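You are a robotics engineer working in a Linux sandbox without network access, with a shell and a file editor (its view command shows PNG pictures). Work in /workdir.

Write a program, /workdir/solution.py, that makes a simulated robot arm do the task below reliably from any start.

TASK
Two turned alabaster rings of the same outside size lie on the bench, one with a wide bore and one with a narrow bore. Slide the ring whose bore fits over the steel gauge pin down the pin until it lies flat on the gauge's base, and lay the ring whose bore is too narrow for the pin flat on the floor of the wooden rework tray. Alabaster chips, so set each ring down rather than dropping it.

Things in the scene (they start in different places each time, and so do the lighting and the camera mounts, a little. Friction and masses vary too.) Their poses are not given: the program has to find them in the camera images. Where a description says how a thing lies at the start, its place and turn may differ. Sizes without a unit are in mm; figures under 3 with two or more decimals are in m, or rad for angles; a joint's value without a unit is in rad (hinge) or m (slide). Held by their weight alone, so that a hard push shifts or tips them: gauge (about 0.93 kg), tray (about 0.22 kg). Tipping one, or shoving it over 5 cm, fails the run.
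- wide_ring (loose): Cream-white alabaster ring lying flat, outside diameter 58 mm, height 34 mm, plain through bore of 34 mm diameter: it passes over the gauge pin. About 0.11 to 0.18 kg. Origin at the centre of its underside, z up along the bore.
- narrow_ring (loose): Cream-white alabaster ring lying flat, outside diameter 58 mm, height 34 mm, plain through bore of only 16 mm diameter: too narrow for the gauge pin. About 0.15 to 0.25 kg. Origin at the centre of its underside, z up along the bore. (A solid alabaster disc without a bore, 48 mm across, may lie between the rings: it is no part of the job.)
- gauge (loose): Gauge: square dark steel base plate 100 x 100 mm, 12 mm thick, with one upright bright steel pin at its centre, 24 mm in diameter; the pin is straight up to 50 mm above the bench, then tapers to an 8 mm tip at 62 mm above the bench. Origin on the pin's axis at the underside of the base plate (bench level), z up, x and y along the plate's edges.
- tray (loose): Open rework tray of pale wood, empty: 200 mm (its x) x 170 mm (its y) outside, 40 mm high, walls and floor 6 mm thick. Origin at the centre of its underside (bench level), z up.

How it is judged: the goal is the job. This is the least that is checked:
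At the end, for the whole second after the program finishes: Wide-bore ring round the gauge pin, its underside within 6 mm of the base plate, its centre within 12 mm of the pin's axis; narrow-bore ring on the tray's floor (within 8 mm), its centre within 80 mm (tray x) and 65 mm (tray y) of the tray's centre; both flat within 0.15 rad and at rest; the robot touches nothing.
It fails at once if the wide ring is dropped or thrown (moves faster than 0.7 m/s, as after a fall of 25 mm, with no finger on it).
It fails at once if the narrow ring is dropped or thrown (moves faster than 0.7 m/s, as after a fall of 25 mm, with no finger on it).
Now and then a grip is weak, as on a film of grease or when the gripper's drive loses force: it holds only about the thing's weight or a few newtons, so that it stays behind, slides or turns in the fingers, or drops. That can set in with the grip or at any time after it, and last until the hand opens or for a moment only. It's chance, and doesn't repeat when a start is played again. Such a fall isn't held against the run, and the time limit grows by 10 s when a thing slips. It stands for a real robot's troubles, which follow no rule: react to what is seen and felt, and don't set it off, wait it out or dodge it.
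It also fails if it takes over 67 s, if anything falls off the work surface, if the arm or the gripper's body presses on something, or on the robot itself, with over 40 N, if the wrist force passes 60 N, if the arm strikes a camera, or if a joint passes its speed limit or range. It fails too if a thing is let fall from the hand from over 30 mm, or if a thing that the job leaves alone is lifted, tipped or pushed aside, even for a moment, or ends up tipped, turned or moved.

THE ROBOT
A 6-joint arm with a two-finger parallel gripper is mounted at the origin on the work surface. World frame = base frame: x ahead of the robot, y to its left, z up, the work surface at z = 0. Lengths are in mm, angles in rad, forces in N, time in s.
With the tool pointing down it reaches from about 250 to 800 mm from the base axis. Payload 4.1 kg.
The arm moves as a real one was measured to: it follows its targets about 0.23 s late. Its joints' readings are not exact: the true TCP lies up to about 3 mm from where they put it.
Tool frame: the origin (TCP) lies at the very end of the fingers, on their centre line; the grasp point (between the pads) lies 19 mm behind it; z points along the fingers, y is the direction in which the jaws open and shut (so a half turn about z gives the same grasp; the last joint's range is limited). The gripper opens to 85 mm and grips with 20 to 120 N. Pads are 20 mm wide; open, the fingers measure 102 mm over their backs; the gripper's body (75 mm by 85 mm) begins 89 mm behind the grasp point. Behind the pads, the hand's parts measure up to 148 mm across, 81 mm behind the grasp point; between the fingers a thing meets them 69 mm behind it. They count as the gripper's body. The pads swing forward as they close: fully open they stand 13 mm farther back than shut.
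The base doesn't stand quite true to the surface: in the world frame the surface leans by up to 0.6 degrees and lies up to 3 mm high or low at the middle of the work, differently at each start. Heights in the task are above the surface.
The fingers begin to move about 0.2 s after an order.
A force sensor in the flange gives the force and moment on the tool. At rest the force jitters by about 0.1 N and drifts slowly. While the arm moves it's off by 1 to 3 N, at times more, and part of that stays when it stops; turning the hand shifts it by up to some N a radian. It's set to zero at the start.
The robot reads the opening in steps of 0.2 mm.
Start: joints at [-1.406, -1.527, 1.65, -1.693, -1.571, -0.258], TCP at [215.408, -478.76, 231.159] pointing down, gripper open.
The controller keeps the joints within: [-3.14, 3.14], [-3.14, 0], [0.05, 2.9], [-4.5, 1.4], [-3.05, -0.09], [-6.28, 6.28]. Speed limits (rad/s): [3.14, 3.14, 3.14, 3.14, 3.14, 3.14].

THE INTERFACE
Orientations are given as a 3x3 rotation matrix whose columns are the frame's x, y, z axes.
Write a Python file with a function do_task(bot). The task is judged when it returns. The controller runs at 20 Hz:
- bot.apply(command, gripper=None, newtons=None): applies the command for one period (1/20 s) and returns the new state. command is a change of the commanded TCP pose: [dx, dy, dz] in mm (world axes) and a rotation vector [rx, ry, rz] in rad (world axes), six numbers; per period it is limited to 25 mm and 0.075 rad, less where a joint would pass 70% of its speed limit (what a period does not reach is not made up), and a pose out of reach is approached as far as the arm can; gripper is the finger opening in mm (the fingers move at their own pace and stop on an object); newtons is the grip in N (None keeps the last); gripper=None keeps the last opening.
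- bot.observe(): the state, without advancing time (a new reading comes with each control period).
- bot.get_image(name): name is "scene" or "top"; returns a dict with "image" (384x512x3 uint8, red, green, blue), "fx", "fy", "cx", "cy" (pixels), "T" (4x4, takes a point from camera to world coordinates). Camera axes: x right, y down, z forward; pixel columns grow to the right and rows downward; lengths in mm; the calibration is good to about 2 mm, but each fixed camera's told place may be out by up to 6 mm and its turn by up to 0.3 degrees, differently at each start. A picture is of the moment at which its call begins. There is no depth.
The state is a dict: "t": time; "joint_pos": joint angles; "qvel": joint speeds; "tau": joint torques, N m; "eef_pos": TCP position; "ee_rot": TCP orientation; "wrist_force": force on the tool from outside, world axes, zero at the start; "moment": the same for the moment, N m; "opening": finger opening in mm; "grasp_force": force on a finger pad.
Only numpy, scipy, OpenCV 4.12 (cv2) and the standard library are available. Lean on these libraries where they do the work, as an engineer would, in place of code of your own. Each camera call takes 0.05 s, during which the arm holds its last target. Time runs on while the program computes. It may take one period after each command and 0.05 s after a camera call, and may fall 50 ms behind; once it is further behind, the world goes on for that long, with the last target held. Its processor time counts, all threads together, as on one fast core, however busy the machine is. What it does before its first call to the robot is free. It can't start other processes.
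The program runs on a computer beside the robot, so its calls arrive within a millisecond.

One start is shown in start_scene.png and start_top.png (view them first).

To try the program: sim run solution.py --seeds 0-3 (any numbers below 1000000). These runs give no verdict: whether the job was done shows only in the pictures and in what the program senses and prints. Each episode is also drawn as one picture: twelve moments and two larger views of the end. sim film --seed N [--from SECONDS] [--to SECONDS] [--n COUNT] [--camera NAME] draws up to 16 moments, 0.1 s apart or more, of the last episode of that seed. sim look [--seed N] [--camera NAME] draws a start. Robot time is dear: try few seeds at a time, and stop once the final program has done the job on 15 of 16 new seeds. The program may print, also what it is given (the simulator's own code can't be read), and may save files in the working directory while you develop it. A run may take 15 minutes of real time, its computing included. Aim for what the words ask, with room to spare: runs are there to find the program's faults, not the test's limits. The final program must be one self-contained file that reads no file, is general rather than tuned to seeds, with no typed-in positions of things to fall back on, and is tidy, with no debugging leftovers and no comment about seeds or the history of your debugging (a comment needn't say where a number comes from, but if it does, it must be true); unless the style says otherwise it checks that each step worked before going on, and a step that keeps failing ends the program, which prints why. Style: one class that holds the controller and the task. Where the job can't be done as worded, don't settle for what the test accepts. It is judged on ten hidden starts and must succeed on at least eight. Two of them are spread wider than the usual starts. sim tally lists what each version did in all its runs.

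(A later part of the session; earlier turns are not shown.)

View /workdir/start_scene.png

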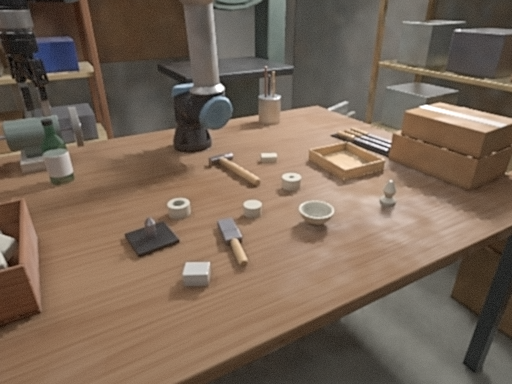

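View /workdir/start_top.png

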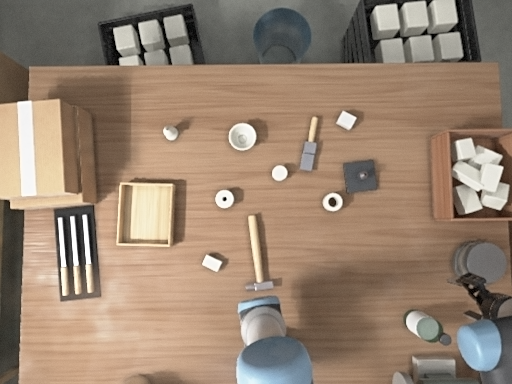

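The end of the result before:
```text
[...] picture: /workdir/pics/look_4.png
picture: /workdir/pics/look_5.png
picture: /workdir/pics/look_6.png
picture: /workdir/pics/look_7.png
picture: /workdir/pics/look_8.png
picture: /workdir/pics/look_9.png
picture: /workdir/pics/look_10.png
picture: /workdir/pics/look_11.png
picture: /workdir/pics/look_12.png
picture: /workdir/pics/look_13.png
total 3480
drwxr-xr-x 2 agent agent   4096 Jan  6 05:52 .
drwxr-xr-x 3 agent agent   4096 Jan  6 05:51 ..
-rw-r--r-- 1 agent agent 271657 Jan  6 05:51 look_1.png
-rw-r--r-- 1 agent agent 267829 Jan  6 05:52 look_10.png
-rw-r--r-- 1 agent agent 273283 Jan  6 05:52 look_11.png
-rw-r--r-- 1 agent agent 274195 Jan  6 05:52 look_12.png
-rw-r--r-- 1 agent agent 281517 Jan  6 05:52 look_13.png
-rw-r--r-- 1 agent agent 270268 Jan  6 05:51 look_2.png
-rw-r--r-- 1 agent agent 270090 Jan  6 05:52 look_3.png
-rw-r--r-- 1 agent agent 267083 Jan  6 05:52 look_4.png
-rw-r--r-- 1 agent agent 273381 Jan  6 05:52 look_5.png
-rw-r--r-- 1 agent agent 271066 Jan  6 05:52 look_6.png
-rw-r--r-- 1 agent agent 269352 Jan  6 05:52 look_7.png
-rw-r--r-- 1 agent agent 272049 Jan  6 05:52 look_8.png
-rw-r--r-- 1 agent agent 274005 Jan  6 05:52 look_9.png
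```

```bash
cd /workdir; python3 -c "
import cv2,numpy as np
ims=[cv2.imread(f'pics/look_{i}.png') for i in range(1,13)]
print(ims[0].shape)
cv2.imwrite('m1.png',np.vstack([np.hstack(ims[i:i+3]) for i in (0,3)]))
cv2.imwrite('m2.png',np.vstack([np.hstack(ims[i:i+3]) for i in (6,9)]))
"
```

View /workdir/m1.png

View /workdir/m2.png

```text
(384, 512, 3)
```

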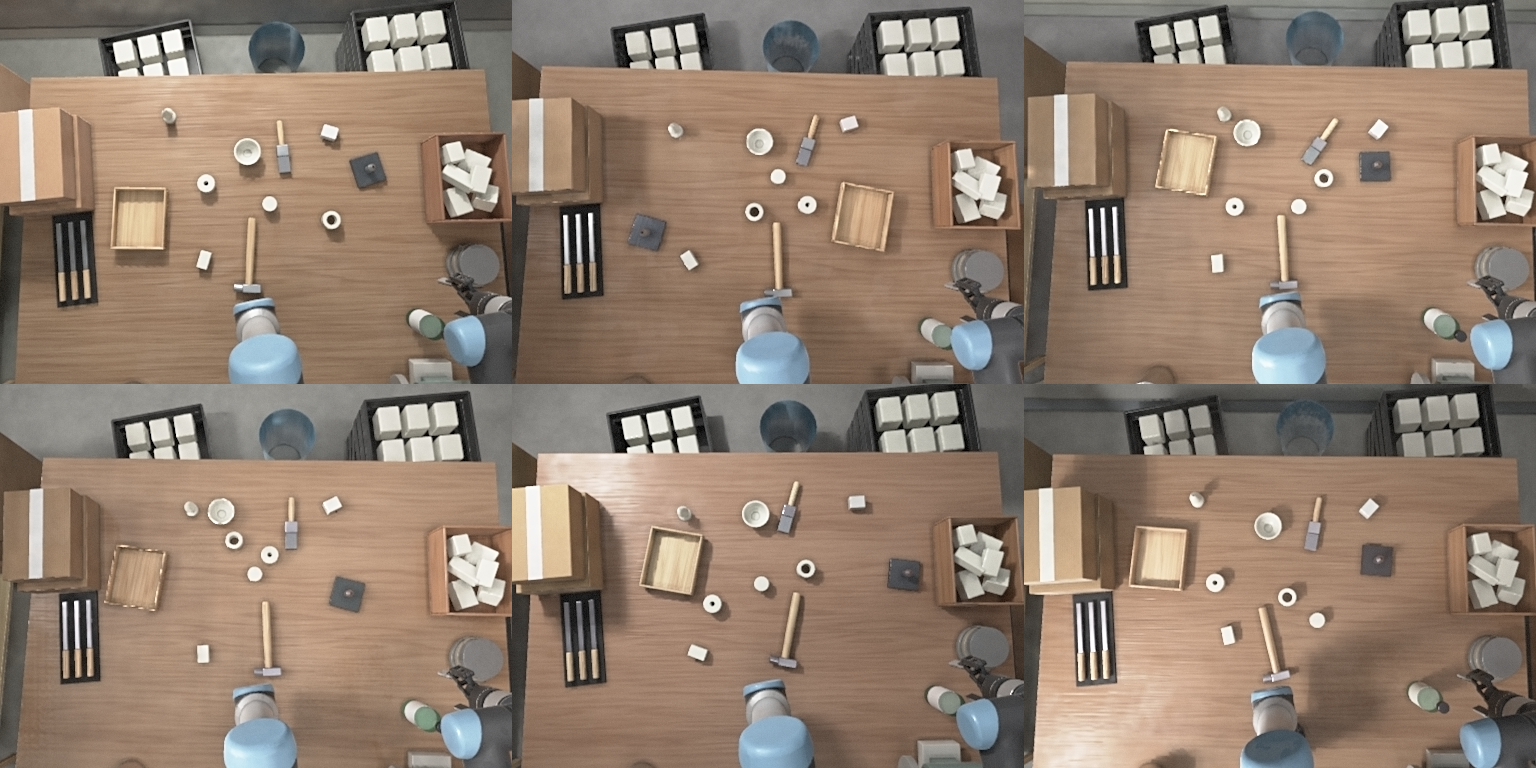

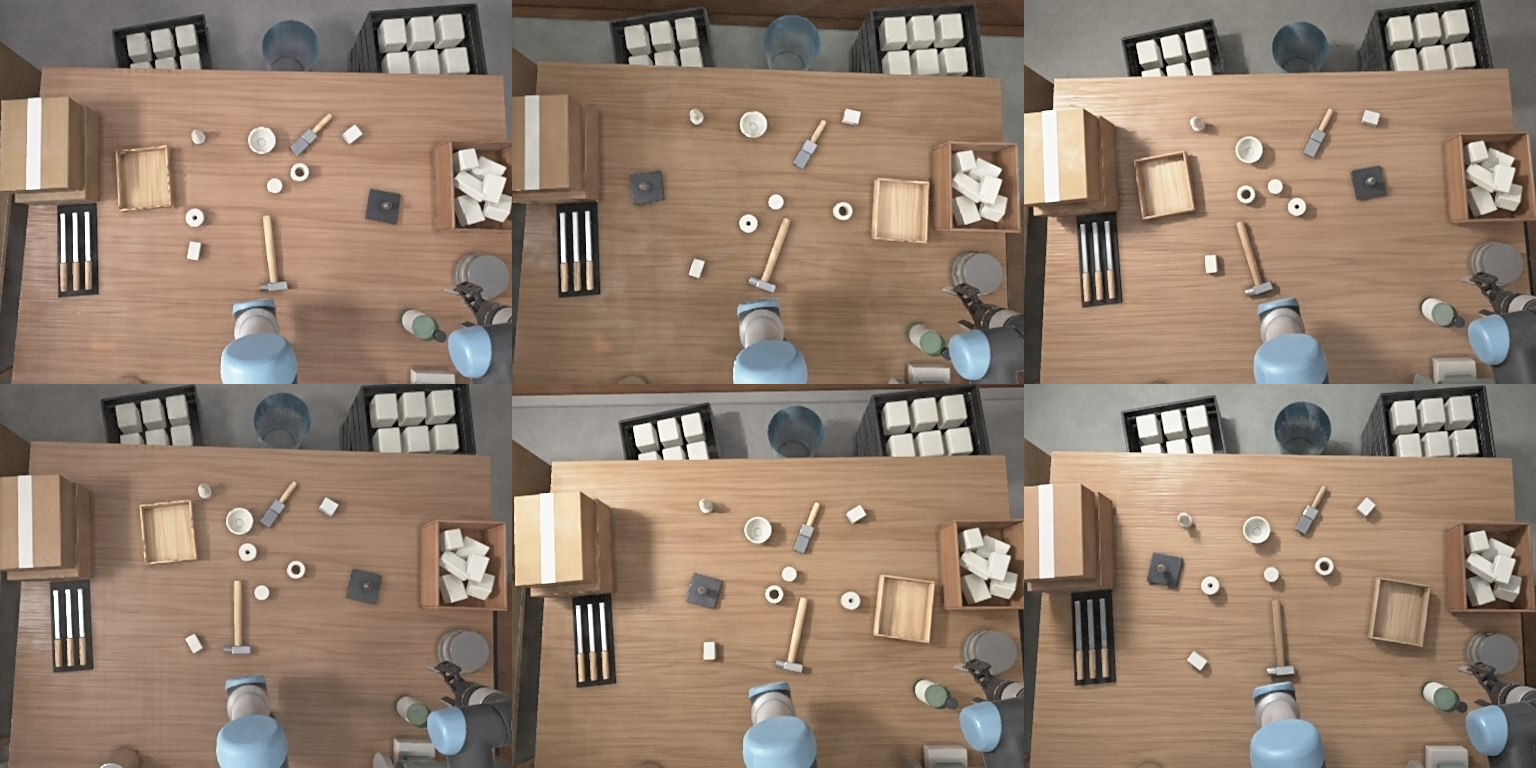

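```bash
cd /workdir; mkdir -p data; cat > cap.py <<'E'
import numpy as np, pickle, os, time
def do_task(bot):
    s=bot.observe()
    d={'s':s,'top':[bot.get_image('top') for _ in range(3)],'scene':[bot.get_image('scene') for _ in range(3)]}
    n='data/c_%d.pkl'%(time.time_ns())
    pickle.dump(d,open(n,'wb'))
    print(n)
    np.set_printoptions(precision=3,suppress=True)
    for c in ('top','scene'):
        i=d[c][0]; print(c,i['fx'],i['fy'],i['cx'],i['cy'],i['T'][:3].ravel())
    print(s)
E
time sim run cap.py --seeds 1-4; ls data pics
```

```text
seed 1: ran (1.6 s)
  peaks (forces smoothed over 0.04 s; joint_speed as a share of its limit): {'wrist_N': 0.02, 'joint_speed': 0.0}
  printed:
    data/c_1799214803003207605.pkl
    top 355.707813801561 355.707813801561 256.81991856796634 195.07320337860608 [  -0.02    -0.995    0.102  391.384   -1.       0.02     0.      22.632
       -0.002   -0.102   -0.995 1192.827]
    scene 370.93182725273465 370.93182725273465 260.09511180690714 188.8925216153755 [   0.508    0.393   -0.766 1318.257    0.861   -0.228    0.455 -453.06
        0.004   -0.891   -0.454  507.966]
    {'t': 0.0, 'joint_pos': array([-1.406, -1.527,  1.65 , -1.693, -1.571, -0.258]), 'qvel': array([-0.   ,  0.   , -0.002,  0.001,  0.   ,  0.001]), 'tau': array([  0.207, -24.995, -22.971,  -2.531,   0.029,   0.008]), 'eef_pos': array([ 215.407, -478.758,  231.155]), 'ee_rot': array([[ 0.41 , -0.912, -0.   ],
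           [-0.912, -0.41 ,  0.   ],
           [-0.   , -0.   , -1.   ]]), 'wrist_force': array([0., 0., 0.]), 'moment': array([0.005, 0.003, 0.002]), 'grasp_force': 0.0, 'opening': 85.47}
seed 2: ran (1.6 s)
  peaks (forces smoothed over 0.04 s; joint_speed as a share of its limit): {'wrist_N': 0.02, 'joint_speed': 0.0}
  printed:
    data/c_1799214802538548622.pkl
    top 355.707813801561 355.707813801561 256.81991856796634 195.07320337860608 [   0.015   -0.994    0.107  390.831   -1.      -0.017   -0.018   30.63
        0.019   -0.107   -0.994 1196.582]
    scene 370.93182725273465 370.93182725273465 260.09511180690714 188.8925216153755 [   0.48     0.419   -0.771 1329.596    0.877   -0.243    0.414 -429.498
       -0.014   -0.875   -0.484  536.437]
    {'t': 0.0, 'joint_pos': array([-1.406, -1.527,  1.65 , -1.693, -1.571, -0.258]), 'qvel': array([-0.   , -0.   ,  0.   ,  0.   ,  0.001, -0.001]), 'tau': array([ -0.167, -24.77 , -23.   ,  -2.542,   0.002,  -0.006]), 'eef_pos': array([ 215.407, -478.758,  231.155]), 'ee_rot': array([[ 0.41 , -0.912, -0.   ],
           [-0.912, -0.41 ,  0.   ],
           [-0.   , -0.   , -1.   ]]), 'wrist_force': array([0., 0., 0.]), 'moment': array([-0.   ,  0.001,  0.001]), 'grasp_force': 0.0, 'opening': 85.47}
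seed 3: ran (1.6 s)
  peaks (forces smoothed over 0.04 s; joint_speed as a share of its limit): {'wrist_N': 0.02, 'joint_speed': 0.0}
  printed:
    data/c_1799214802403947740.pkl
    top 355.707813801561 355.707813801561 256.81991856796634 195.07320337860608 [   0.023   -0.996    0.085  394.091   -1.      -0.022    0.013   18.692
       -0.011   -0.085   -0.996 1194.777]
    scene 370.93182725273465 370.93182725273465 260.09511180690714 188.8925216153755 [   0.486    0.432   -0.76  1324.391    0.874   -0.239    0.423 -442.768
        0.001   -0.87    -0.493  544.435]
    {'t': 0.0, 'joint_pos': array([-1.406, -1.527,  1.65 , -1.693, -1.571, -0.258]), 'qvel': array([-0.   ,  0.001, -0.001,  0.001, -0.   , -0.001]), 'tau': array([ -0.272, -25.   , -22.979,  -2.523,  -0.007,  -0.001]), 'eef_pos': array([ 215.407, -478.758,  231.155]), 'ee_rot': array([[ 0.41 , -0.912, -0.   ],
           [-0.912, -0.41 ,  0.   ],
           [-0.   , -0.   , -1.   ]]), 'wrist_force': array([0., 0., 0.]), 'moment': array([-0.004,  0.001,  0.003]), 'grasp_force': 0.0, 'opening': 85.47}
seed 4: ran (1.6 s)
  peaks (forces smoothed over 0.04 s; joint_speed as a share of its limit): {'wrist_N': 0.03, 'joint_speed': 0.0}
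  printed:
    data/c_1799214802413823989.pkl
    top 355.707813801561 355.707813801561 256.81991856796634 195.07320337860608 [   0.012   -0.994    0.107  389.6     -1.      -0.01     0.014   10.989
       -0.013   -0.107   -0.994 1199.066]
    scene 370.93182725273465 370.93182725273465 260.09511180690714 188.8925216153755 [   0.481    0.398   -0.781 1330.512    0.876   -0.233    0.421 -415.174
       -0.014   -0.887   -0.462  538.528]
    {'t': 0.0, 'joint_pos': array([-1.406, -1.527,  1.65 , -1.693, -1.571, -0.258]), 'qvel': array([ 0.,  0., -0., -0., -0.,  0.]), 'tau': array([  0.176, -25.076, -22.971,  -2.526,   0.009,  -0.005]), 'eef_pos': array([ 215.407, -478.758,  231.155]), 'ee_rot': array([[ 0.41 , -0.912, -0.   ],
           [-0.912, -0.41 ,  0.   ],
           [-0.   , -0.   , -1.   ]]), 'wrist_force': array([0., 0., 0.]), 'moment': array([ 0.001, -0.001,  0.006]), 'grasp_force': 0.0, 'opening': 85.47}
4 run
data:
c_1799214802403947740.pkl
c_1799214802413823989.pkl
c_1799214802538548622.pkl
c_1799214803003207605.pkl

pics:
look_1.png
look_10.png
look_11.png
look_12.png
look_13.png
look_2.png
look_3.png
look_4.png
look_5.png
look_6.png
look_7.png
look_8.png
look_9.png

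real	0m17.812s
user	0m0.111s
sys	0m0.058s
```

```bash
cd /workdir; sed -i '/set_printoptions/,$d' cap.py; sed -i 's/range(3)/range(2)/g' cap.py; sim run cap.py --seeds 5-28 | grep -E "data/" | tr -d ' ' > order.txt; cd data; mv c_1799214803003207605.pkl s1.pkl; mv c_1799214802538548622.pkl s2.pkl; mv c_1799214802403947740.pkl s3.pkl; mv c_1799214802413823989.pkl s4.pkl; cd ..; i=5; for f in $(cat order.txt); do mv $f data/s$i.pkl; i=$((i+1)); done; ls data
python3 -c "
import cv2,numpy as np,pickle
d=pickle.load(open('data/s4.pkl','rb'))
a=d['top'][0]['image'][70:300,80:420,::-1]; b=d['scene'][0]['image'][120:300,90:430,::-1]
cv2.imwrite('m1.png',cv2.resize(np.vstack([a,b]),None,fx=4,fy=4,interpolation=cv2.INTER_CUBIC))
print(np.std(d['top'][0]['image'].astype(float)-d['top'][1]['image'],axis=(0,1)))
ims=[pickle.load(open(f'data/s{i}.pkl','rb'))['top'][0]['image'][50:330,60:470,::-1] for i in range(13,29)]
cv2.imwrite('m2.png',np.vstack([np.hstack(ims[i:i+4]) for i in (0,4,8,12)]))
"
```

View /workdir/m1.png

View /workdir/m2.png

```text
s1.pkl
s10.pkl
s11.pkl
s12.pkl
s13.pkl
s14.pkl
s15.pkl
s16.pkl
s17.pkl
s18.pkl
s19.pkl
s2.pkl
s20.pkl
s21.pkl
s22.pkl
s23.pkl
s24.pkl
s25.pkl
s26.pkl
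s27.pkl
s28.pkl
s3.pkl
s4.pkl
s5.pkl
s6.pkl
s7.pkl
s8.pkl
s9.pkl
[2.64490767 2.65203703 2.64491997]
```

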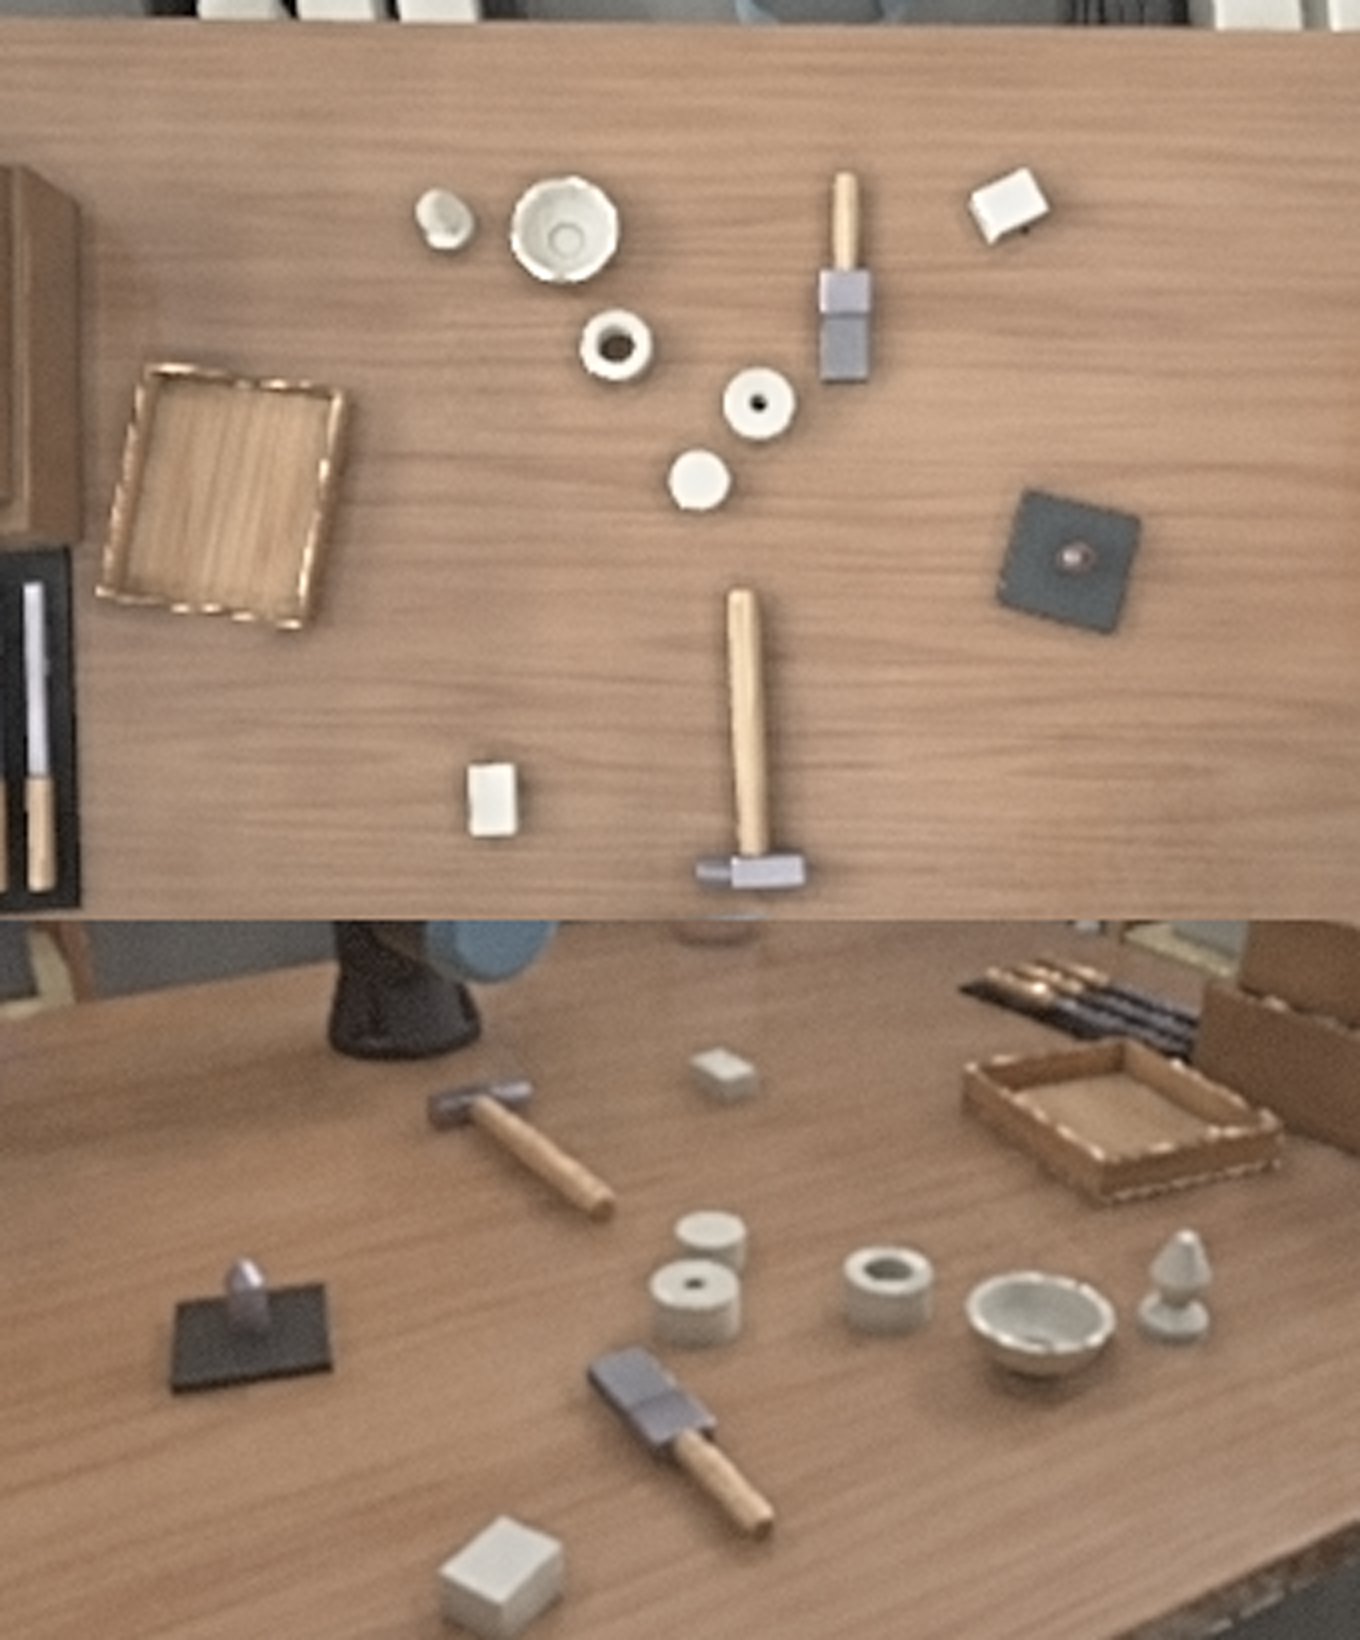

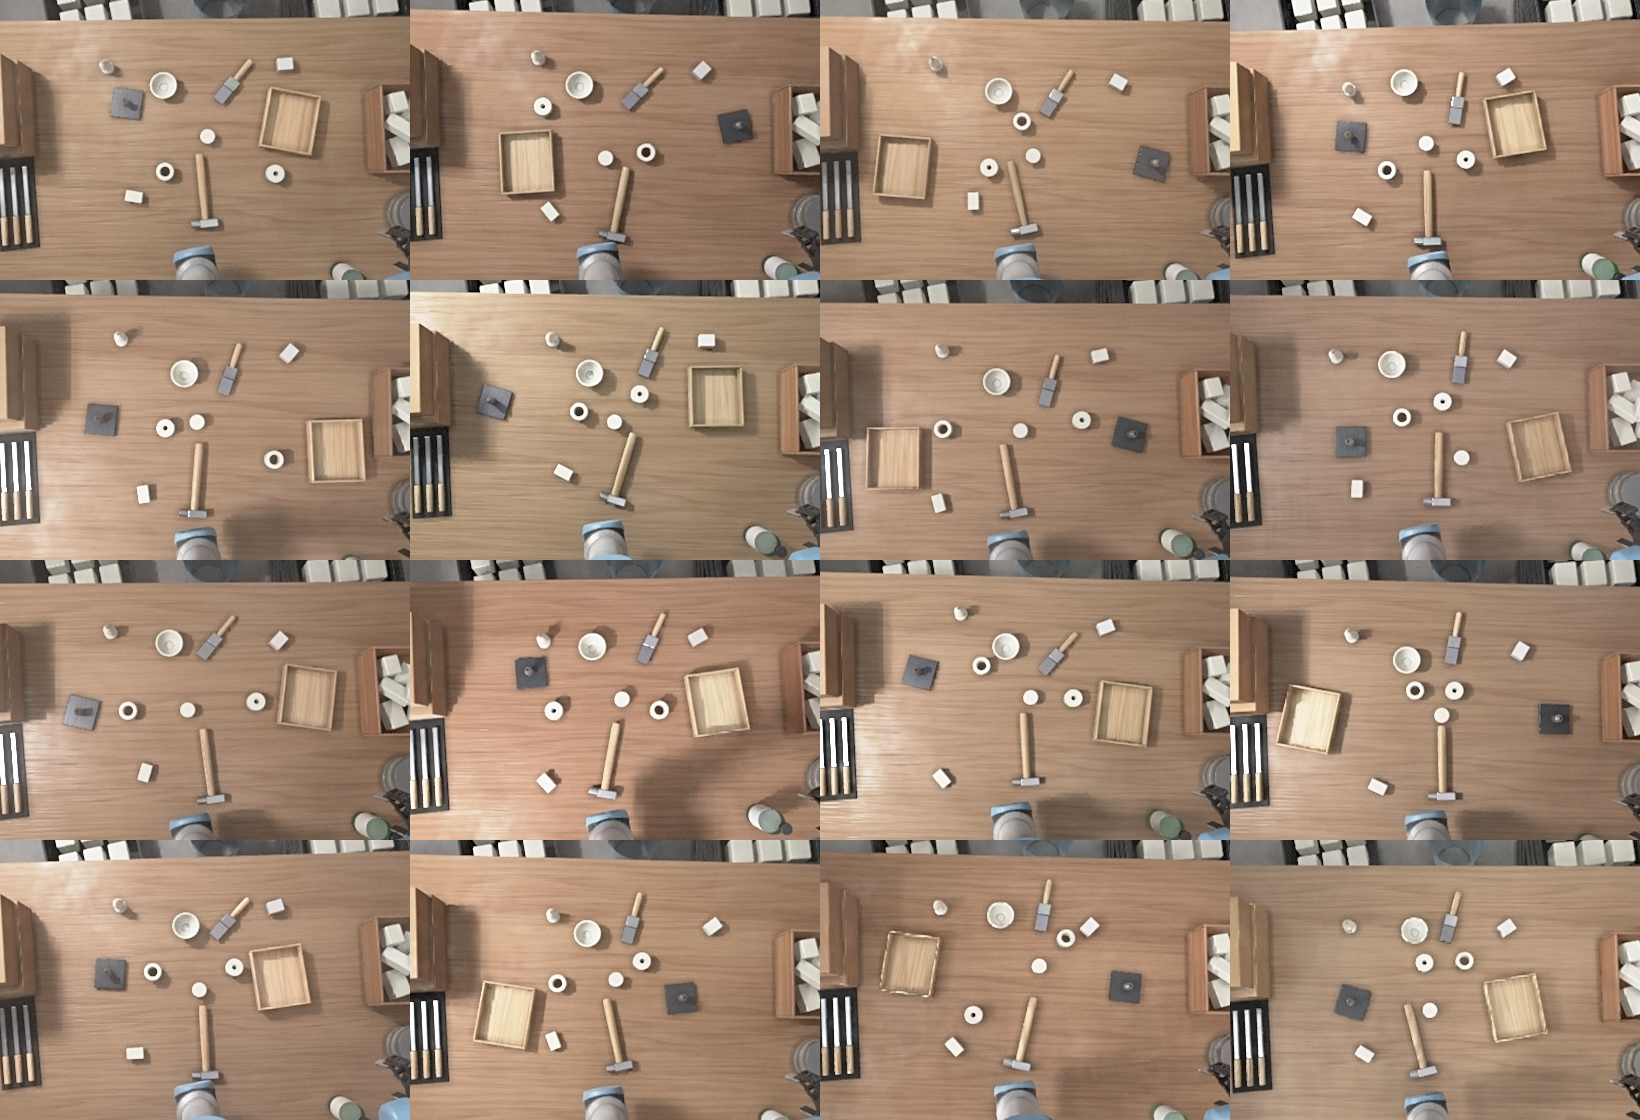

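```bash
cd /workdir; cat > solution.py <<'E'
import cv2
import numpy as np
from scipy import ndimage, optimize
from scipy.spatial.transform import Rotation

cv2.setNumThreads(1)

RING_RADIUS, RING_HEIGHT = 29.0, 34.0
BORE_RADIUS = {"wide": 17.0, "narrow": 8.0}
PLATE_HALF, PLATE_TOP = 50.0, 12.0
PIN_SHOULDER, PIN_TIP = 50.0, 62.0
TRAY_HALF, TRAY_RIM, TRAY_WALL = np.array([100.0, 85.0]), 40.0, 6.0

# Overhead map of the bench: rows run along world x, columns along world y.
MAP_STEP = 2.0
MAP_XY = np.stack(np.meshgrid(np.arange(100, 900, MAP_STEP), np.arange(-700, 700, MAP_STEP), indexing="ij"), -1)
MAP_RANGE = np.linalg.norm(MAP_XY, axis=-1)
IN_REACH = (MAP_RANGE > 250) & (MAP_RANGE < 820)


class TaskError(Exception):
    pass


def unit(angle):
    return np.stack([np.cos(angle), np.sin(angle)], -1)


def axes(yaw):
    """Rows are the x and y axes of a level frame turned by yaw."""
    return unit(np.array([yaw, yaw + np.pi / 2]))


class RingSorter:
    def sample(self, view, xy, z):
        """Colours that the camera sees at the world points (xy, z); xy is a 2-D grid of points."""
        rot, origin = view["T"][:3, :3], view["T"][:3, 3]
        cam = (xy - origin[:2]) @ rot[:2] + (np.asarray(z)[..., None] - origin[2]) * rot[2]
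        u = view["fx"] * cam[..., 0] / cam[..., 2] + view["cx"]
        v = view["fy"] * cam[..., 1] / cam[..., 2] + view["cy"]
        return cv2.remap(view["image"], u.astype(np.float32), v.astype(np.float32), cv2.INTER_CUBIC,
                         borderMode=cv2.BORDER_REPLICATE)

    def edge_offsets(self, view, points, normals, z, channel, span):
        """For each point: how far along its normal the channel falls most steeply, and how steeply."""
        step = 0.25
        along = np.arange(-span, span + step, step)
        profile = self.sample(view, points[:, None] + along[:, None] * normals[:, None], z)[..., channel]
        fall = -ndimage.gaussian_filter1d(profile, 1.0 / step, axis=1, order=1, mode="nearest") / step
        return along[fall.argmax(1)], fall.max(1)

    @staticmethod
    def robust_solve(matrix, values):
        fit = optimize.least_squares(lambda x: matrix @ x - values, np.zeros(matrix.shape[1]), lambda x: matrix,
                                     loss="soft_l1", f_scale=0.5)
        return fit.x, np.abs(fit.fun)

    def fit_ring(self, view, centre, z):
        """Fit the outline of a ring's top face at height z; None if no ring is there."""
        rays = unit(np.linspace(0, 2 * np.pi, 48, endpoint=False))
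        for span in (7.0, 4.0):
            offsets, _ = self.edge_offsets(view, centre + RING_RADIUS * rays, rays, z, 2, span)
            step, misfit = self.robust_solve(np.c_[rays, np.ones(len(rays))], offsets)
            centre = centre + step[:2]
        radii = np.array([0.0, 2.0, 4.0, 12.0, 13.0, 22.0, 24.0, 35.0])
        blue = self.sample(view, centre + radii[:, None, None] * rays, z)[..., 2]
        face = np.median(blue[5:7])
        core, middle, around = blue[:3].mean() / face, np.median(blue[3:5]) / face, np.median(blue[7]) / face
        return dict(c=centre, dr=step[2], mis=np.percentile(misfit,80), face=face, core=core, middle=middle, around=around, even=np.percentile(blue[5:7],15)/face)

    def find_rings(self, view):
        blue = self.sample(view, MAP_XY, RING_HEIGHT)[..., 2]
        radius = np.hypot(*np.mgrid[-19:20, -19:20]) * MAP_STEP
        face, around = (radius > 19) & (radius < 27), (radius > 31) & (radius < 38)
        contrast = cv2.filter2D(blue, -1, face / face.sum() - around / around.sum())
        peaks = (contrast == cv2.dilate(contrast, np.ones((15, 15)))) & (contrast > 20) & IN_REACH
        order = np.argsort(-contrast[peaks])[:12]
        return [dict(self.fit_ring(view, xy, RING_HEIGHT),con=c) for xy,c in zip(MAP_XY[peaks][order],contrast[peaks][order])]

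    def fit_gauge(self, view, centre, yaw):
        along = np.tile(np.linspace(-40, 40, 17), 4)
        for span in (8.0, 4.0):
            sides = yaw + np.repeat(np.arange(4), 17) * np.pi / 2
            normals, tangents = unit(sides), unit(sides + np.pi / 2)
            points = centre + PLATE_HALF * normals + along[:, None] * tangents
            faces_camera = np.sum((view["T"][:2, 3] - points) * normals, 1) > 0
            z = np.where(faces_camera, 0.0, PLATE_TOP)[:, None]
            offsets, _ = self.edge_offsets(view, points, -normals, z, 0, span)
            step, misfit = self.robust_solve(np.c_[normals, -along, np.ones(len(along))], -offsets)
            centre, yaw = centre + step[:2], yaw + step[2]
        return dict(c=centre,yaw=yaw,dr=step[3],mis=np.percentile(misfit,80))

    def find_gauge(self, view):
        rgb = cv2.GaussianBlur(self.sample(view, MAP_XY, PLATE_TOP), (0, 0), 1.0)
        warmth = (rgb[..., 0] - rgb[..., 2]) / (rgb[..., 0] + rgb[..., 2] + 1)
        steel = (warmth < 0.4 * np.median(warmth[IN_REACH])) & (rgb[..., 0] < np.median(rgb[IN_REACH, 0]))
        steel = cv2.morphologyEx(ndimage.binary_fill_holes(steel).astype(np.uint8), cv2.MORPH_OPEN, cv2.getStructuringElement(cv2.MORPH_ELLIPSE,(7,7)))
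        out=[]
        for contour in cv2.findContours(steel, cv2.RETR_LIST, cv2.CHAIN_APPROX_SIMPLE)[0]:
            middle, size, degrees = cv2.minAreaRect(contour[:, 0, ::-1].copy())
            cell = tuple(np.round(middle).astype(int))
            if np.abs(np.array(size) * MAP_STEP - 2 * PLATE_HALF).max() < 25 and IN_REACH[cell]:
                out.append(dict(self.fit_gauge(view, MAP_XY[cell], np.radians(degrees)),size=np.array(size)*2))
        return out

    def find_tray(self, view):
        step = 3.0
        half = np.round((TRAY_HALF - TRAY_WALL / 2) / step).astype(int)
        rgb = self.sample(view, MAP_XY, TRAY_RIM)
        shade = np.log(np.maximum(rgb[..., 1], 0) + 20)
        grad = np.array([cv2.Sobel(shade, -1, 0, 1), cv2.Sobel(shade, -1, 1, 0)]) / (8 * MAP_STEP)
        wood = cv2.blur((rgb[..., 0] > 1.04 * rgb[..., 2]).astype(np.float32), (61, 61))
        busy = cv2.blur((np.hypot(*grad) > 0.03).astype(np.float32), (51, 51))
        allowed = (IN_REACH & (wood > 0.8) & (busy < 0.15)).astype(np.float32)
        res=[]
        for yaw in np.radians(np.arange(0, 180, 3)):
            score = allowed.copy()
            ...
        return res
E
cat > t1.py <<'E'
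import pickle,numpy as np,time,solution as S
np.set_printoptions(precision=1,suppress=True)
def load(i,c='top'):
    d=pickle.load(open(f'data/s{i}.pkl','rb'))[c]
    return dict(d[0],image=np.mean([k['image'] for k in d],0).astype(np.float32))
def f(r): return ' '.join(f'{k}={v:.2f}' if np.ndim(v)==0 else f'{k}={v}' for k,v in r.items())
if __name__=='__main__':
  r=S.RingSorter()
  for i in range(1,29):
    v=load(i); t=time.time(); R=r.find_rings(v); t1=time.time(); G=r.find_gauge(v)
    print(i,round(t1-t,2),round(time.time()-t1,2))
    for x in R:
        if abs(x['dr'])<3.5 and x['mis']<2: print('  ',f(x))
    for x in G: print('  G',f(x))
E
python3 t1.py
```

```text
1 0.58 0.18
   c=[ 425.5 -217.1] dr=0.36 mis=0.66 face=237.33 core=0.16 middle=0.22 around=0.37 even=0.99 con=145.23
   c=[554.  190.4] dr=0.36 mis=0.41 face=239.90 core=0.11 middle=1.02 around=0.48 even=0.99 con=129.57
   c=[ 716.2 -222.7] dr=-1.67 mis=1.86 face=233.88 core=1.03 middle=1.03 around=0.45 even=0.53 con=101.98
   c=[482.5 -17.2] dr=-3.04 mis=0.24 face=202.15 core=1.15 middle=1.15 around=0.54 even=0.84 con=78.46
  G c=[ 589.9 -352.3] yaw=0.28 dr=0.07 mis=1.33 size=[96.7 94.8]
2 0.38 0.19
   c=[461.4  58.3] dr=0.39 mis=0.43 face=235.87 core=0.13 middle=0.11 around=0.36 even=0.99 con=148.51
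   c=[ 487.6 -115.9] dr=0.54 mis=0.98 face=231.37 core=0.06 middle=1.00 around=0.36 even=0.99 con=140.49
   c=[580.1 -18.6] dr=-2.85 mis=0.30 face=212.53 core=1.08 middle=1.09 around=0.46 even=0.82 con=90.64
  G c=[389.9 409.9] yaw=1.34 dr=2.04 mis=1.72 size=[104.3 100.4]
3 0.34 0.16
   c=[453.4 185.6] dr=0.43 mis=0.51 face=241.01 core=0.15 middle=1.01 around=0.43 even=0.99 con=135.19
   c=[ 553.7 -104.4] dr=1.13 mis=0.88 face=244.62 core=0.24 middle=0.34 around=0.42 even=0.99 con=128.10
   c=[458.4 -24.1] dr=-2.99 mis=0.19 face=222.55 core=1.06 middle=1.07 around=0.52 even=0.84 con=79.40
   c=[ 113.3 -457.7] dr=1.81 mis=1.77 face=200.58 core=1.13 middle=1.09 around=0.54 even=0.72 con=63.27
  G c=[ 600.4 -278.9] yaw=0.04 dr=0.20 mis=1.56 size=[94.5 97. ]
4 0.31 0.21
   c=[646.3 107.1] dr=0.20 mis=0.58 face=237.38 core=0.24 middle=0.34 around=0.44 even=0.97 con=126.44
   c=[598.2 -12.7] dr=0.24 mis=0.27 face=235.70 core=0.15 middle=1.00 around=0.47 even=0.97 con=120.26
   c=[ 101.6 -471.7] dr=2.06 mis=1.17 face=192.75 core=1.17 middle=1.09 around=0.58 even=0.68 con=75.18
   c=[533.4  36.1] dr=-3.03 mis=0.26 face=209.53 core=1.11 middle=1.12 around=0.56 even=0.82 con=70.09
   c=[755.9 250.7] dr=-1.98 mis=1.65 face=169.02 core=0.99 middle=1.03 around=0.66 even=0.67 con=55.60
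  G c=[ 471.1 -272.8] yaw=1.32 dr=1.13 mis=0.92 size=[95.5 93. ]
5 0.37 0.19
   c=[426.6 196.8] dr=0.24 mis=0.58 face=233.88 core=0.08 middle=1.00 around=0.38 even=0.99 con=145.67
   c=[ 535.7 -107.8] dr=0.25 mis=0.92 face=229.87 core=0.12 middle=0.22 around=0.40 even=0.99 con=138.86
   c=[489.5  37.4] dr=-3.12 mis=0.22 face=188.37 core=1.18 middle=1.18 around=0.55 even=0.79 con=72.84
  G c=[ 513.4 -437.7] yaw=1.44 dr=0.73 mis=1.27 size=[97.  94.6]
6 0.48 0.26
   c=[459.5 -14.1] dr=0.34 mis=0.38 face=239.62 core=0.24 middle=0.22 around=0.43 even=0.99 con=139.40
   c=[503.1 221. ] dr=0.60 mis=0.45 face=239.04 core=0.14 middle=1.01 around=0.44 even=0.99 con=134.67
   c=[ 385.9 -111.8] dr=-2.96 mis=0.26 face=209.34 core=1.09 middle=1.09 around=0.52 even=0.83 con=79.56
  G c=[ 586.8 -313. ] yaw=1.48 dr=0.99 mis=1.73 size=[90.9 90.4]
7 0.68 0.24
   c=[ 588.7 -103.9] dr=0.70 mis=0.69 face=242.73 core=0.24 middle=0.33 around=0.45 even=0.98 con=130.07
   c=[430.9 231.6] dr=0.35 mis=0.50 face=239.02 core=0.17 middle=1.01 around=0.46 even=0.99 con=127.85
   c=[542.2 -23.5] dr=-3.01 mis=0.27 face=207.71 core=1.12 middle=1.12 around=0.57 even=0.85 con=72.44
  G c=[ 486.  -380.6] yaw=1.41 dr=-0.13 mis=0.86 size=[94.3 92.7]
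8 0.44 0.14
   c=[418.2  67.3] dr=0.41 mis=0.39 face=239.56 core=0.04 middle=1.00 around=0.36 even=0.99 con=150.53
   c=[ 465.7 -240. ] dr=1.21 mis=1.22 face=237.29 core=0.16 middle=0.33 around=0.35 even=0.98 con=138.41
   c=[490.  -20.4] dr=-2.98 mis=0.25 face=212.64 core=1.10 middle=1.10 around=0.46 even=0.82 con=86.62
   c=[767.2 246. ] dr=-2.33 mis=1.96 face=161.53 core=0.94 middle=1.05 around=0.55 even=0.55 con=63.43
  G c=[528. 405.] yaw=0.20 dr=1.01 mis=1.95 size=[98.4 99. ]
9 0.39 0.18
   c=[482.1 -34.1] dr=0.45 mis=0.46 face=234.60 core=-0.01 middle=1.01 around=0.41 even=0.99 con=138.82
   c=[527.6 131.9] dr=0.32 mis=0.47 face=241.87 core=0.18 middle=0.20 around=0.46 even=0.99 con=138.23
   c=[551.1  35. ] dr=-2.99 mis=0.17 face=206.45 core=1.13 middle=1.13 around=0.56 even=0.84 con=75.54
   c=[ 144.8 -454. ] dr=2.57 mis=1.40 face=202.65 core=1.03 middle=1.04 around=0.57 even=0.67 con=74.58
  G c=[ 556.8 -280.8] yaw=0.17 dr=1.46 mis=0.95 size=[93.4 95.7]
10 0.33 0.14
   c=[ 525.6 -122.2] dr=0.38 mis=0.64 face=235.02 core=0.19 middle=0.25 around=0.39 even=0.99 con=139.83
   c=[580.2  39.3] dr=0.30 mis=0.54 face=228.65 core=0.11 middle=1.01 around=0.43 even=0.98 con=129.48
   c=[447.4 -10.6] dr=-3.08 mis=0.19 face=191.50 core=1.16 middle=1.16 around=0.53 even=0.82 con=72.27
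  G c=[ 476.1 -356.3] yaw=1.36 dr=1.16 mis=1.18 size=[95.4 93.5]
11 0.48 0.28
   c=[459.8  13.9] dr=0.32 mis=0.51 face=239.11 core=0.17 middle=0.17 around=0.41 even=0.99 con=144.26
   c=[ 437.1 -235.6] dr=1.07 mis=1.12 face=227.54 core=0.15 middle=1.01 around=0.39 even=0.99 con=128.74
   c=[ 151.1 -462. ] dr=2.45 mis=1.05 face=203.44 core=1.03 middle=1.05 around=0.51 even=0.60 con=76.79
   c=[526.  -35.9] dr=-3.01 mis=0.27 face=204.39 core=1.13 middle=1.14 around=0.57 even=0.84 con=76.08
  G c=[472.6 247.3] yaw=1.30 dr=0.87 mis=1.34 size=[98.5 94.6]
12 0.47 0.19
   c=[ 556.5 -128.9] dr=0.28 mis=0.62 face=233.09 core=0.17 middle=0.22 around=0.42 even=0.99 con=133.06
   c=[491.  242.7] dr=0.03 mis=0.51 face=232.68 core=0.20 middle=1.01 around=0.47 even=0.99 con=127.59
   c=[ 760.5 -268.3] dr=-1.76 mis=1.99 face=221.80 core=1.02 middle=1.03 around=0.49 even=0.51 con=83.21
   c=[ 153.5 -472.2] dr=2.35 mis=1.52 face=186.75 core=1.17 middle=1.09 around=0.53 even=0.60 con=72.86
   c=[528.9  45. ] dr=-3.09 mis=0.25 face=187.63 core=1.19 middle=1.19 around=0.60 even=0.84 con=69.63
  G c=[542.5 397.5] yaw=1.38 dr=0.64 mis=1.33 size=[96.5 96.5]
13 0.38 0.2
   c=[425.9 128.1] dr=0.33 mis=0.39 face=236.03 core=0.20 middle=0.17 around=0.44 even=0.99 con=136.82
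   c=[ 415.5 -232.4] dr=0.76 mis=1.16 face=221.31 core=0.17 middle=1.00 around=0.39 even=0.99 con=129.81
   c=[  96.8 -437.4] dr=2.15 mis=1.14 face=173.63 core=1.13 middle=1.06 around=0.56 even=0.62 con=88.28
   c=[540.3 -12.8] dr=-3.00 mis=0.19 face=197.23 core=1.15 middle=1.15 around=0.55 even=0.85 con=75.62
  G c=[656.7 257.1] yaw=1.42 dr=2.14 mis=0.66 size=[99.3 99.3]
14 0.36 0.2
   c=[ 470.2 -114. ] dr=0.64 mis=0.82 face=230.10 core=0.12 middle=0.12 around=0.35 even=0.99 con=148.52
   c=[613.3 227. ] dr=0.13 mis=0.45 face=239.29 core=0.27 middle=1.01 around=0.48 even=0.99 con=129.12
   c=[448.8  17.4] dr=-3.01 mis=0.18 face=197.80 core=1.13 middle=1.14 around=0.49 even=0.80 con=81.26
   c=[ 466.5 -654.4] dr=1.04 mis=1.91 face=175.61 core=1.00 middle=0.99 around=0.67 even=0.97 con=67.46
   c=[ 113.5 -529.3] dr=2.37 mis=1.80 face=189.32 core=1.09 middle=1.06 around=0.53 even=0.63 con=64.36
  G c=[ 564.8 -418.1] yaw=0.22 dr=1.44 mis=1.10 size=[93.1 95.9]
15 0.26 0.14
   c=[580.1  20.1] dr=0.10 mis=0.41 face=235.68 core=0.27 middle=0.27 around=0.45 even=0.99 con=130.85
   c=[425.7 124.8] dr=0.18 mis=0.57 face=228.88 core=0.14 middle=1.01 around=0.47 even=0.99 con=124.52
   c=[467.5 -18.4] dr=-3.11 mis=0.21 face=189.97 core=1.16 middle=1.17 around=0.59 even=0.81 con=67.06
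  G c=[ 447.3 -414.2] yaw=1.31 dr=0.86 mis=1.07 size=[93.4 90.1]
16 0.26 0.13
   c=[471.7 -99.8] dr=0.70 mis=0.47 face=241.15 core=0.01 middle=1.01 around=0.39 even=0.99 con=148.38
   c=[442.7 159.4] dr=0.65 mis=0.37 face=249.48 core=0.16 middle=0.17 around=0.46 even=0.99 con=141.86
   c=[528.1  28.5] dr=-2.99 mis=0.18 face=223.55 core=1.07 middle=1.07 around=0.52 even=0.83 con=85.67
   c=[ 464.8 -663.8] dr=1.95 mis=1.61 face=211.47 core=1.00 middle=0.99 around=0.59 even=0.98 con=79.78
   c=[ 134.6 -484.3] dr=1.97 mis=1.42 face=201.83 core=1.11 middle=1.07 around=0.54 even=0.63 con=77.16
  G c=[559.2 283.5] yaw=1.48 dr=0.88 mis=1.14 size=[96.9 97.6]
17 0.32 0.19
   c=[ 391.8 -209.9] dr=0.99 mis=1.15 face=235.71 core=0.24 middle=0.31 around=0.42 even=0.99 con=134.52
   c=[486.9 142. ] dr=0.56 mis=0.46 face=242.92 core=0.09 middle=1.01 around=0.46 even=0.99 con=134.41
   c=[508.4  39.5] dr=-2.98 mis=0.27 face=219.42 core=1.08 middle=1.08 around=0.54 even=0.83 con=79.67
  G c=[512.4 356.4] yaw=1.50 dr=1.54 mis=1.14 size=[97.1 94.5]
18 0.33 0.15
   c=[535.3 125.9] dr=0.43 mis=0.55 face=246.91 core=0.16 middle=0.19 around=0.45 even=0.99 con=141.10
   c=[597.5 -73.1] dr=0.52 mis=0.56 face=238.38 core=0.08 middle=1.01 around=0.45 even=0.99 con=132.81
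   c=[503.5   8.1] dr=-3.06 mis=0.25 face=211.54 core=1.12 middle=1.12 around=0.54 even=0.82 con=79.75
   c=[779.9 219.8] dr=-1.53 mis=1.90 face=170.35 core=0.88 middle=0.85 around=0.77 even=0.72 con=48.24
  G c=[563.9 418. ] yaw=1.31 dr=2.50 mis=0.54 size=[102.8  99.9]
19 0.31 0.13
   c=[509.  253.5] dr=-0.06 mis=0.30 face=237.60 core=0.21 middle=0.24 around=0.49 even=0.99 con=125.53
   c=[ 540.  -200.3] dr=0.55 mis=1.01 face=216.96 core=0.12 middle=1.00 around=0.42 even=0.99 con=123.90
   c=[505.1   0.2] dr=-3.12 mis=0.21 face=182.32 core=1.19 middle=1.20 around=0.59 even=0.83 con=64.64
   c=[ 159.5 -477. ] dr=2.20 mis=0.99 face=169.63 core=1.16 middle=1.10 around=0.55 even=0.69 con=64.13
  G c=[ 493.8 -364.8] yaw=1.32 dr=0.41 mis=1.27 size=[95.2 92.1]
20 0.26 0.11
   c=[525.6  82.1] dr=0.58 mis=0.33 face=246.31 core=0.20 middle=0.21 around=0.41 even=0.99 con=146.39
   c=[578.5 -52.2] dr=0.67 mis=0.41 face=240.72 core=0.07 middle=1.00 around=0.40 even=0.99 con=141.63
   c=[ 393.2 -113.9] dr=-2.87 mis=0.29 face=217.16 core=1.05 middle=1.05 around=0.47 even=0.83 con=89.57
  G c=[445.3 249.6] yaw=1.59 dr=1.19 mis=1.86 size=[98. 94.]
21 0.22 0.12
   c=[ 535.5 -187.6] dr=0.87 mis=0.96 face=222.55 core=0.17 middle=1.00 around=0.40 even=0.99 con=128.90
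   c=[513.  229.4] dr=0.28 mis=0.48 face=240.20 core=0.27 middle=0.24 around=0.49 even=0.99 con=127.73
   c=[512.7  36.9] dr=-3.02 mis=0.17 face=194.58 core=1.15 middle=1.16 around=0.57 even=0.86 con=73.48
   c=[ 137.5 -521.2] dr=2.22 mis=1.85 face=175.14 core=1.10 middle=1.05 around=0.56 even=0.64 con=67.44
  G c=[512.  385.4] yaw=1.31 dr=2.49 mis=0.55 size=[99.  97.5]
22 0.23 0.13
   c=[ 490.2 -138.3] dr=1.07 mis=0.83 face=245.55 core=0.16 middle=0.25 around=0.40 even=0.99 con=144.48
   c=[491.8 199.6] dr=0.73 mis=0.48 face=244.67 core=0.12 middle=1.02 around=0.46 even=1.00 con=139.82
   c=[526.3 -19.5] dr=-2.84 mis=0.23 face=222.81 core=1.07 middle=1.08 around=0.52 even=0.86 con=90.52
  G c=[621.9 277.9] yaw=0.07 dr=1.51 mis=2.02 size=[96.6 95.6]
  G c=[ 143.6 -497.5] yaw=1.53 dr=-1.87 mis=2.72 size=[99.5 75.9]
23 0.22 0.12
   c=[ 522.9 -171.5] dr=1.10 mis=0.86 face=235.10 core=0.09 middle=1.01 around=0.40 even=0.99 con=136.49
   c=[626.4 135.8] dr=0.62 mis=0.53 face=245.17 core=0.19 middle=0.25 around=0.46 even=0.99 con=136.22
   c=[522.7 -29.6] dr=-2.89 mis=0.20 face=212.20 core=1.11 middle=1.11 around=0.51 even=0.86 con=87.31
   c=[ 463.7 -664. ] dr=1.80 mis=1.85 face=200.33 core=0.99 middle=0.99 around=0.65 even=0.98 con=77.35
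  G c=[602.6 345. ] yaw=1.33 dr=1.55 mis=0.93 size=[98.  97.5]
24 0.29 0.11
   c=[557.6  84.1] dr=0.51 mis=0.44 face=244.47 core=0.21 middle=0.23 around=0.44 even=0.99 con=142.70
   c=[560.1 -44.3] dr=0.76 mis=0.74 face=238.26 core=0.02 middle=1.00 around=0.41 even=0.99 con=142.32
   c=[478.7  -4.9] dr=-2.96 mis=0.17 face=211.65 core=1.09 middle=1.09 around=0.52 even=0.83 con=82.33
  G c=[ 476.6 -376.8] yaw=1.58 dr=-0.00 mis=1.02 size=[96. 88.]
25 0.22 0.12
   c=[537.8 160.4] dr=0.22 mis=0.44 face=246.15 core=0.22 middle=0.23 around=0.48 even=0.99 con=133.90
   c=[ 546.  -109.7] dr=0.37 mis=0.64 face=236.33 core=0.20 middle=1.00 around=0.44 even=0.99 con=133.30
   c=[474.7   7.8] dr=-3.05 mis=0.22 face=197.98 core=1.18 middle=1.18 around=0.58 even=0.85 con=74.88
  G c=[534.4 304. ] yaw=1.49 dr=2.10 mis=0.90 size=[96.1 96.7]
26 0.25 0.1
   c=[580.9 -87.6] dr=0.51 mis=0.52 face=236.68 core=0.11 middle=1.00 around=0.41 even=0.99 con=140.58
   c=[502.7 189.2] dr=0.36 mis=0.43 face=247.05 core=0.18 middle=0.22 around=0.47 even=0.99 con=134.89
   c=[518.7  -2.6] dr=-2.99 mis=0.26 face=210.80 core=1.09 middle=1.10 around=0.52 even=0.80 con=80.25
  G c=[ 461.  -223.5] yaw=0.12 dr=0.86 mis=1.50 size=[90.5 94.3]
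27 0.27 0.15
   c=[395.8 168.4] dr=0.71 mis=0.58 face=232.18 core=0.03 middle=1.01 around=0.40 even=0.98 con=140.83
   c=[ 658.6 -132.3] dr=0.79 mis=0.58 face=237.35 core=0.18 middle=0.33 around=0.39 even=0.97 con=134.34
   c=[562.1 -44. ] dr=-2.89 mis=0.37 face=220.29 core=1.07 middle=1.07 around=0.49 even=0.83 con=87.03
  G c=[ 500.4 -337.1] yaw=1.47 dr=0.55 mis=0.93 size=[95.6 95.4]
28 0.23 0.11
   c=[606.7 -87.1] dr=0.53 mis=0.63 face=241.98 core=0.27 middle=0.30 around=0.42 even=0.96 con=129.91
   c=[598.   46.1] dr=0.68 mis=0.62 face=237.50 core=0.11 middle=1.01 around=0.44 even=0.99 con=129.27
   c=[440.6  25.8] dr=-2.98 mis=0.22 face=209.07 core=1.12 middle=1.13 around=0.51 even=0.85 con=79.55
  G c=[464.  285.6] yaw=1.31 dr=1.51 mis=1.17 size=[97.4 95.9]
```

```bash
cd /workdir; cat > t2.py <<'E'
from t1 import *
import cv2
r=S.RingSorter(); tiles=[]
for i in (1,2,3,6,8,13,18,20,21,22,24,26):
    v=load(i); g=r.find_gauge(v)[0]
    grid=np.stack(np.meshgrid(-np.arange(-80,80,.6),-np.arange(-80,80,.6),indexing='ij'),-1)+g['c']
    for vv in (v,load(i,'scene')):
      im=np.clip(r.sample(vv,grid,12.),0,255).astype(np.uint8)[...,::-1].copy()
      c=np.array([[1,1],[1,-1],[-1,-1],[-1,1]])*50@S.axes(g['yaw'])
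      for p in c: cv2.circle(im,tuple(((80-p[::-1])/.6).astype(int).tolist()),2,(0,255,0),-1)
      tiles.append(im)
cv2.imwrite('m1.png',np.vstack([np.hstack(tiles[i:i+6]) for i in (0,6,12,18)]))
E
python3 t2.py
```

View /workdir/m1.png

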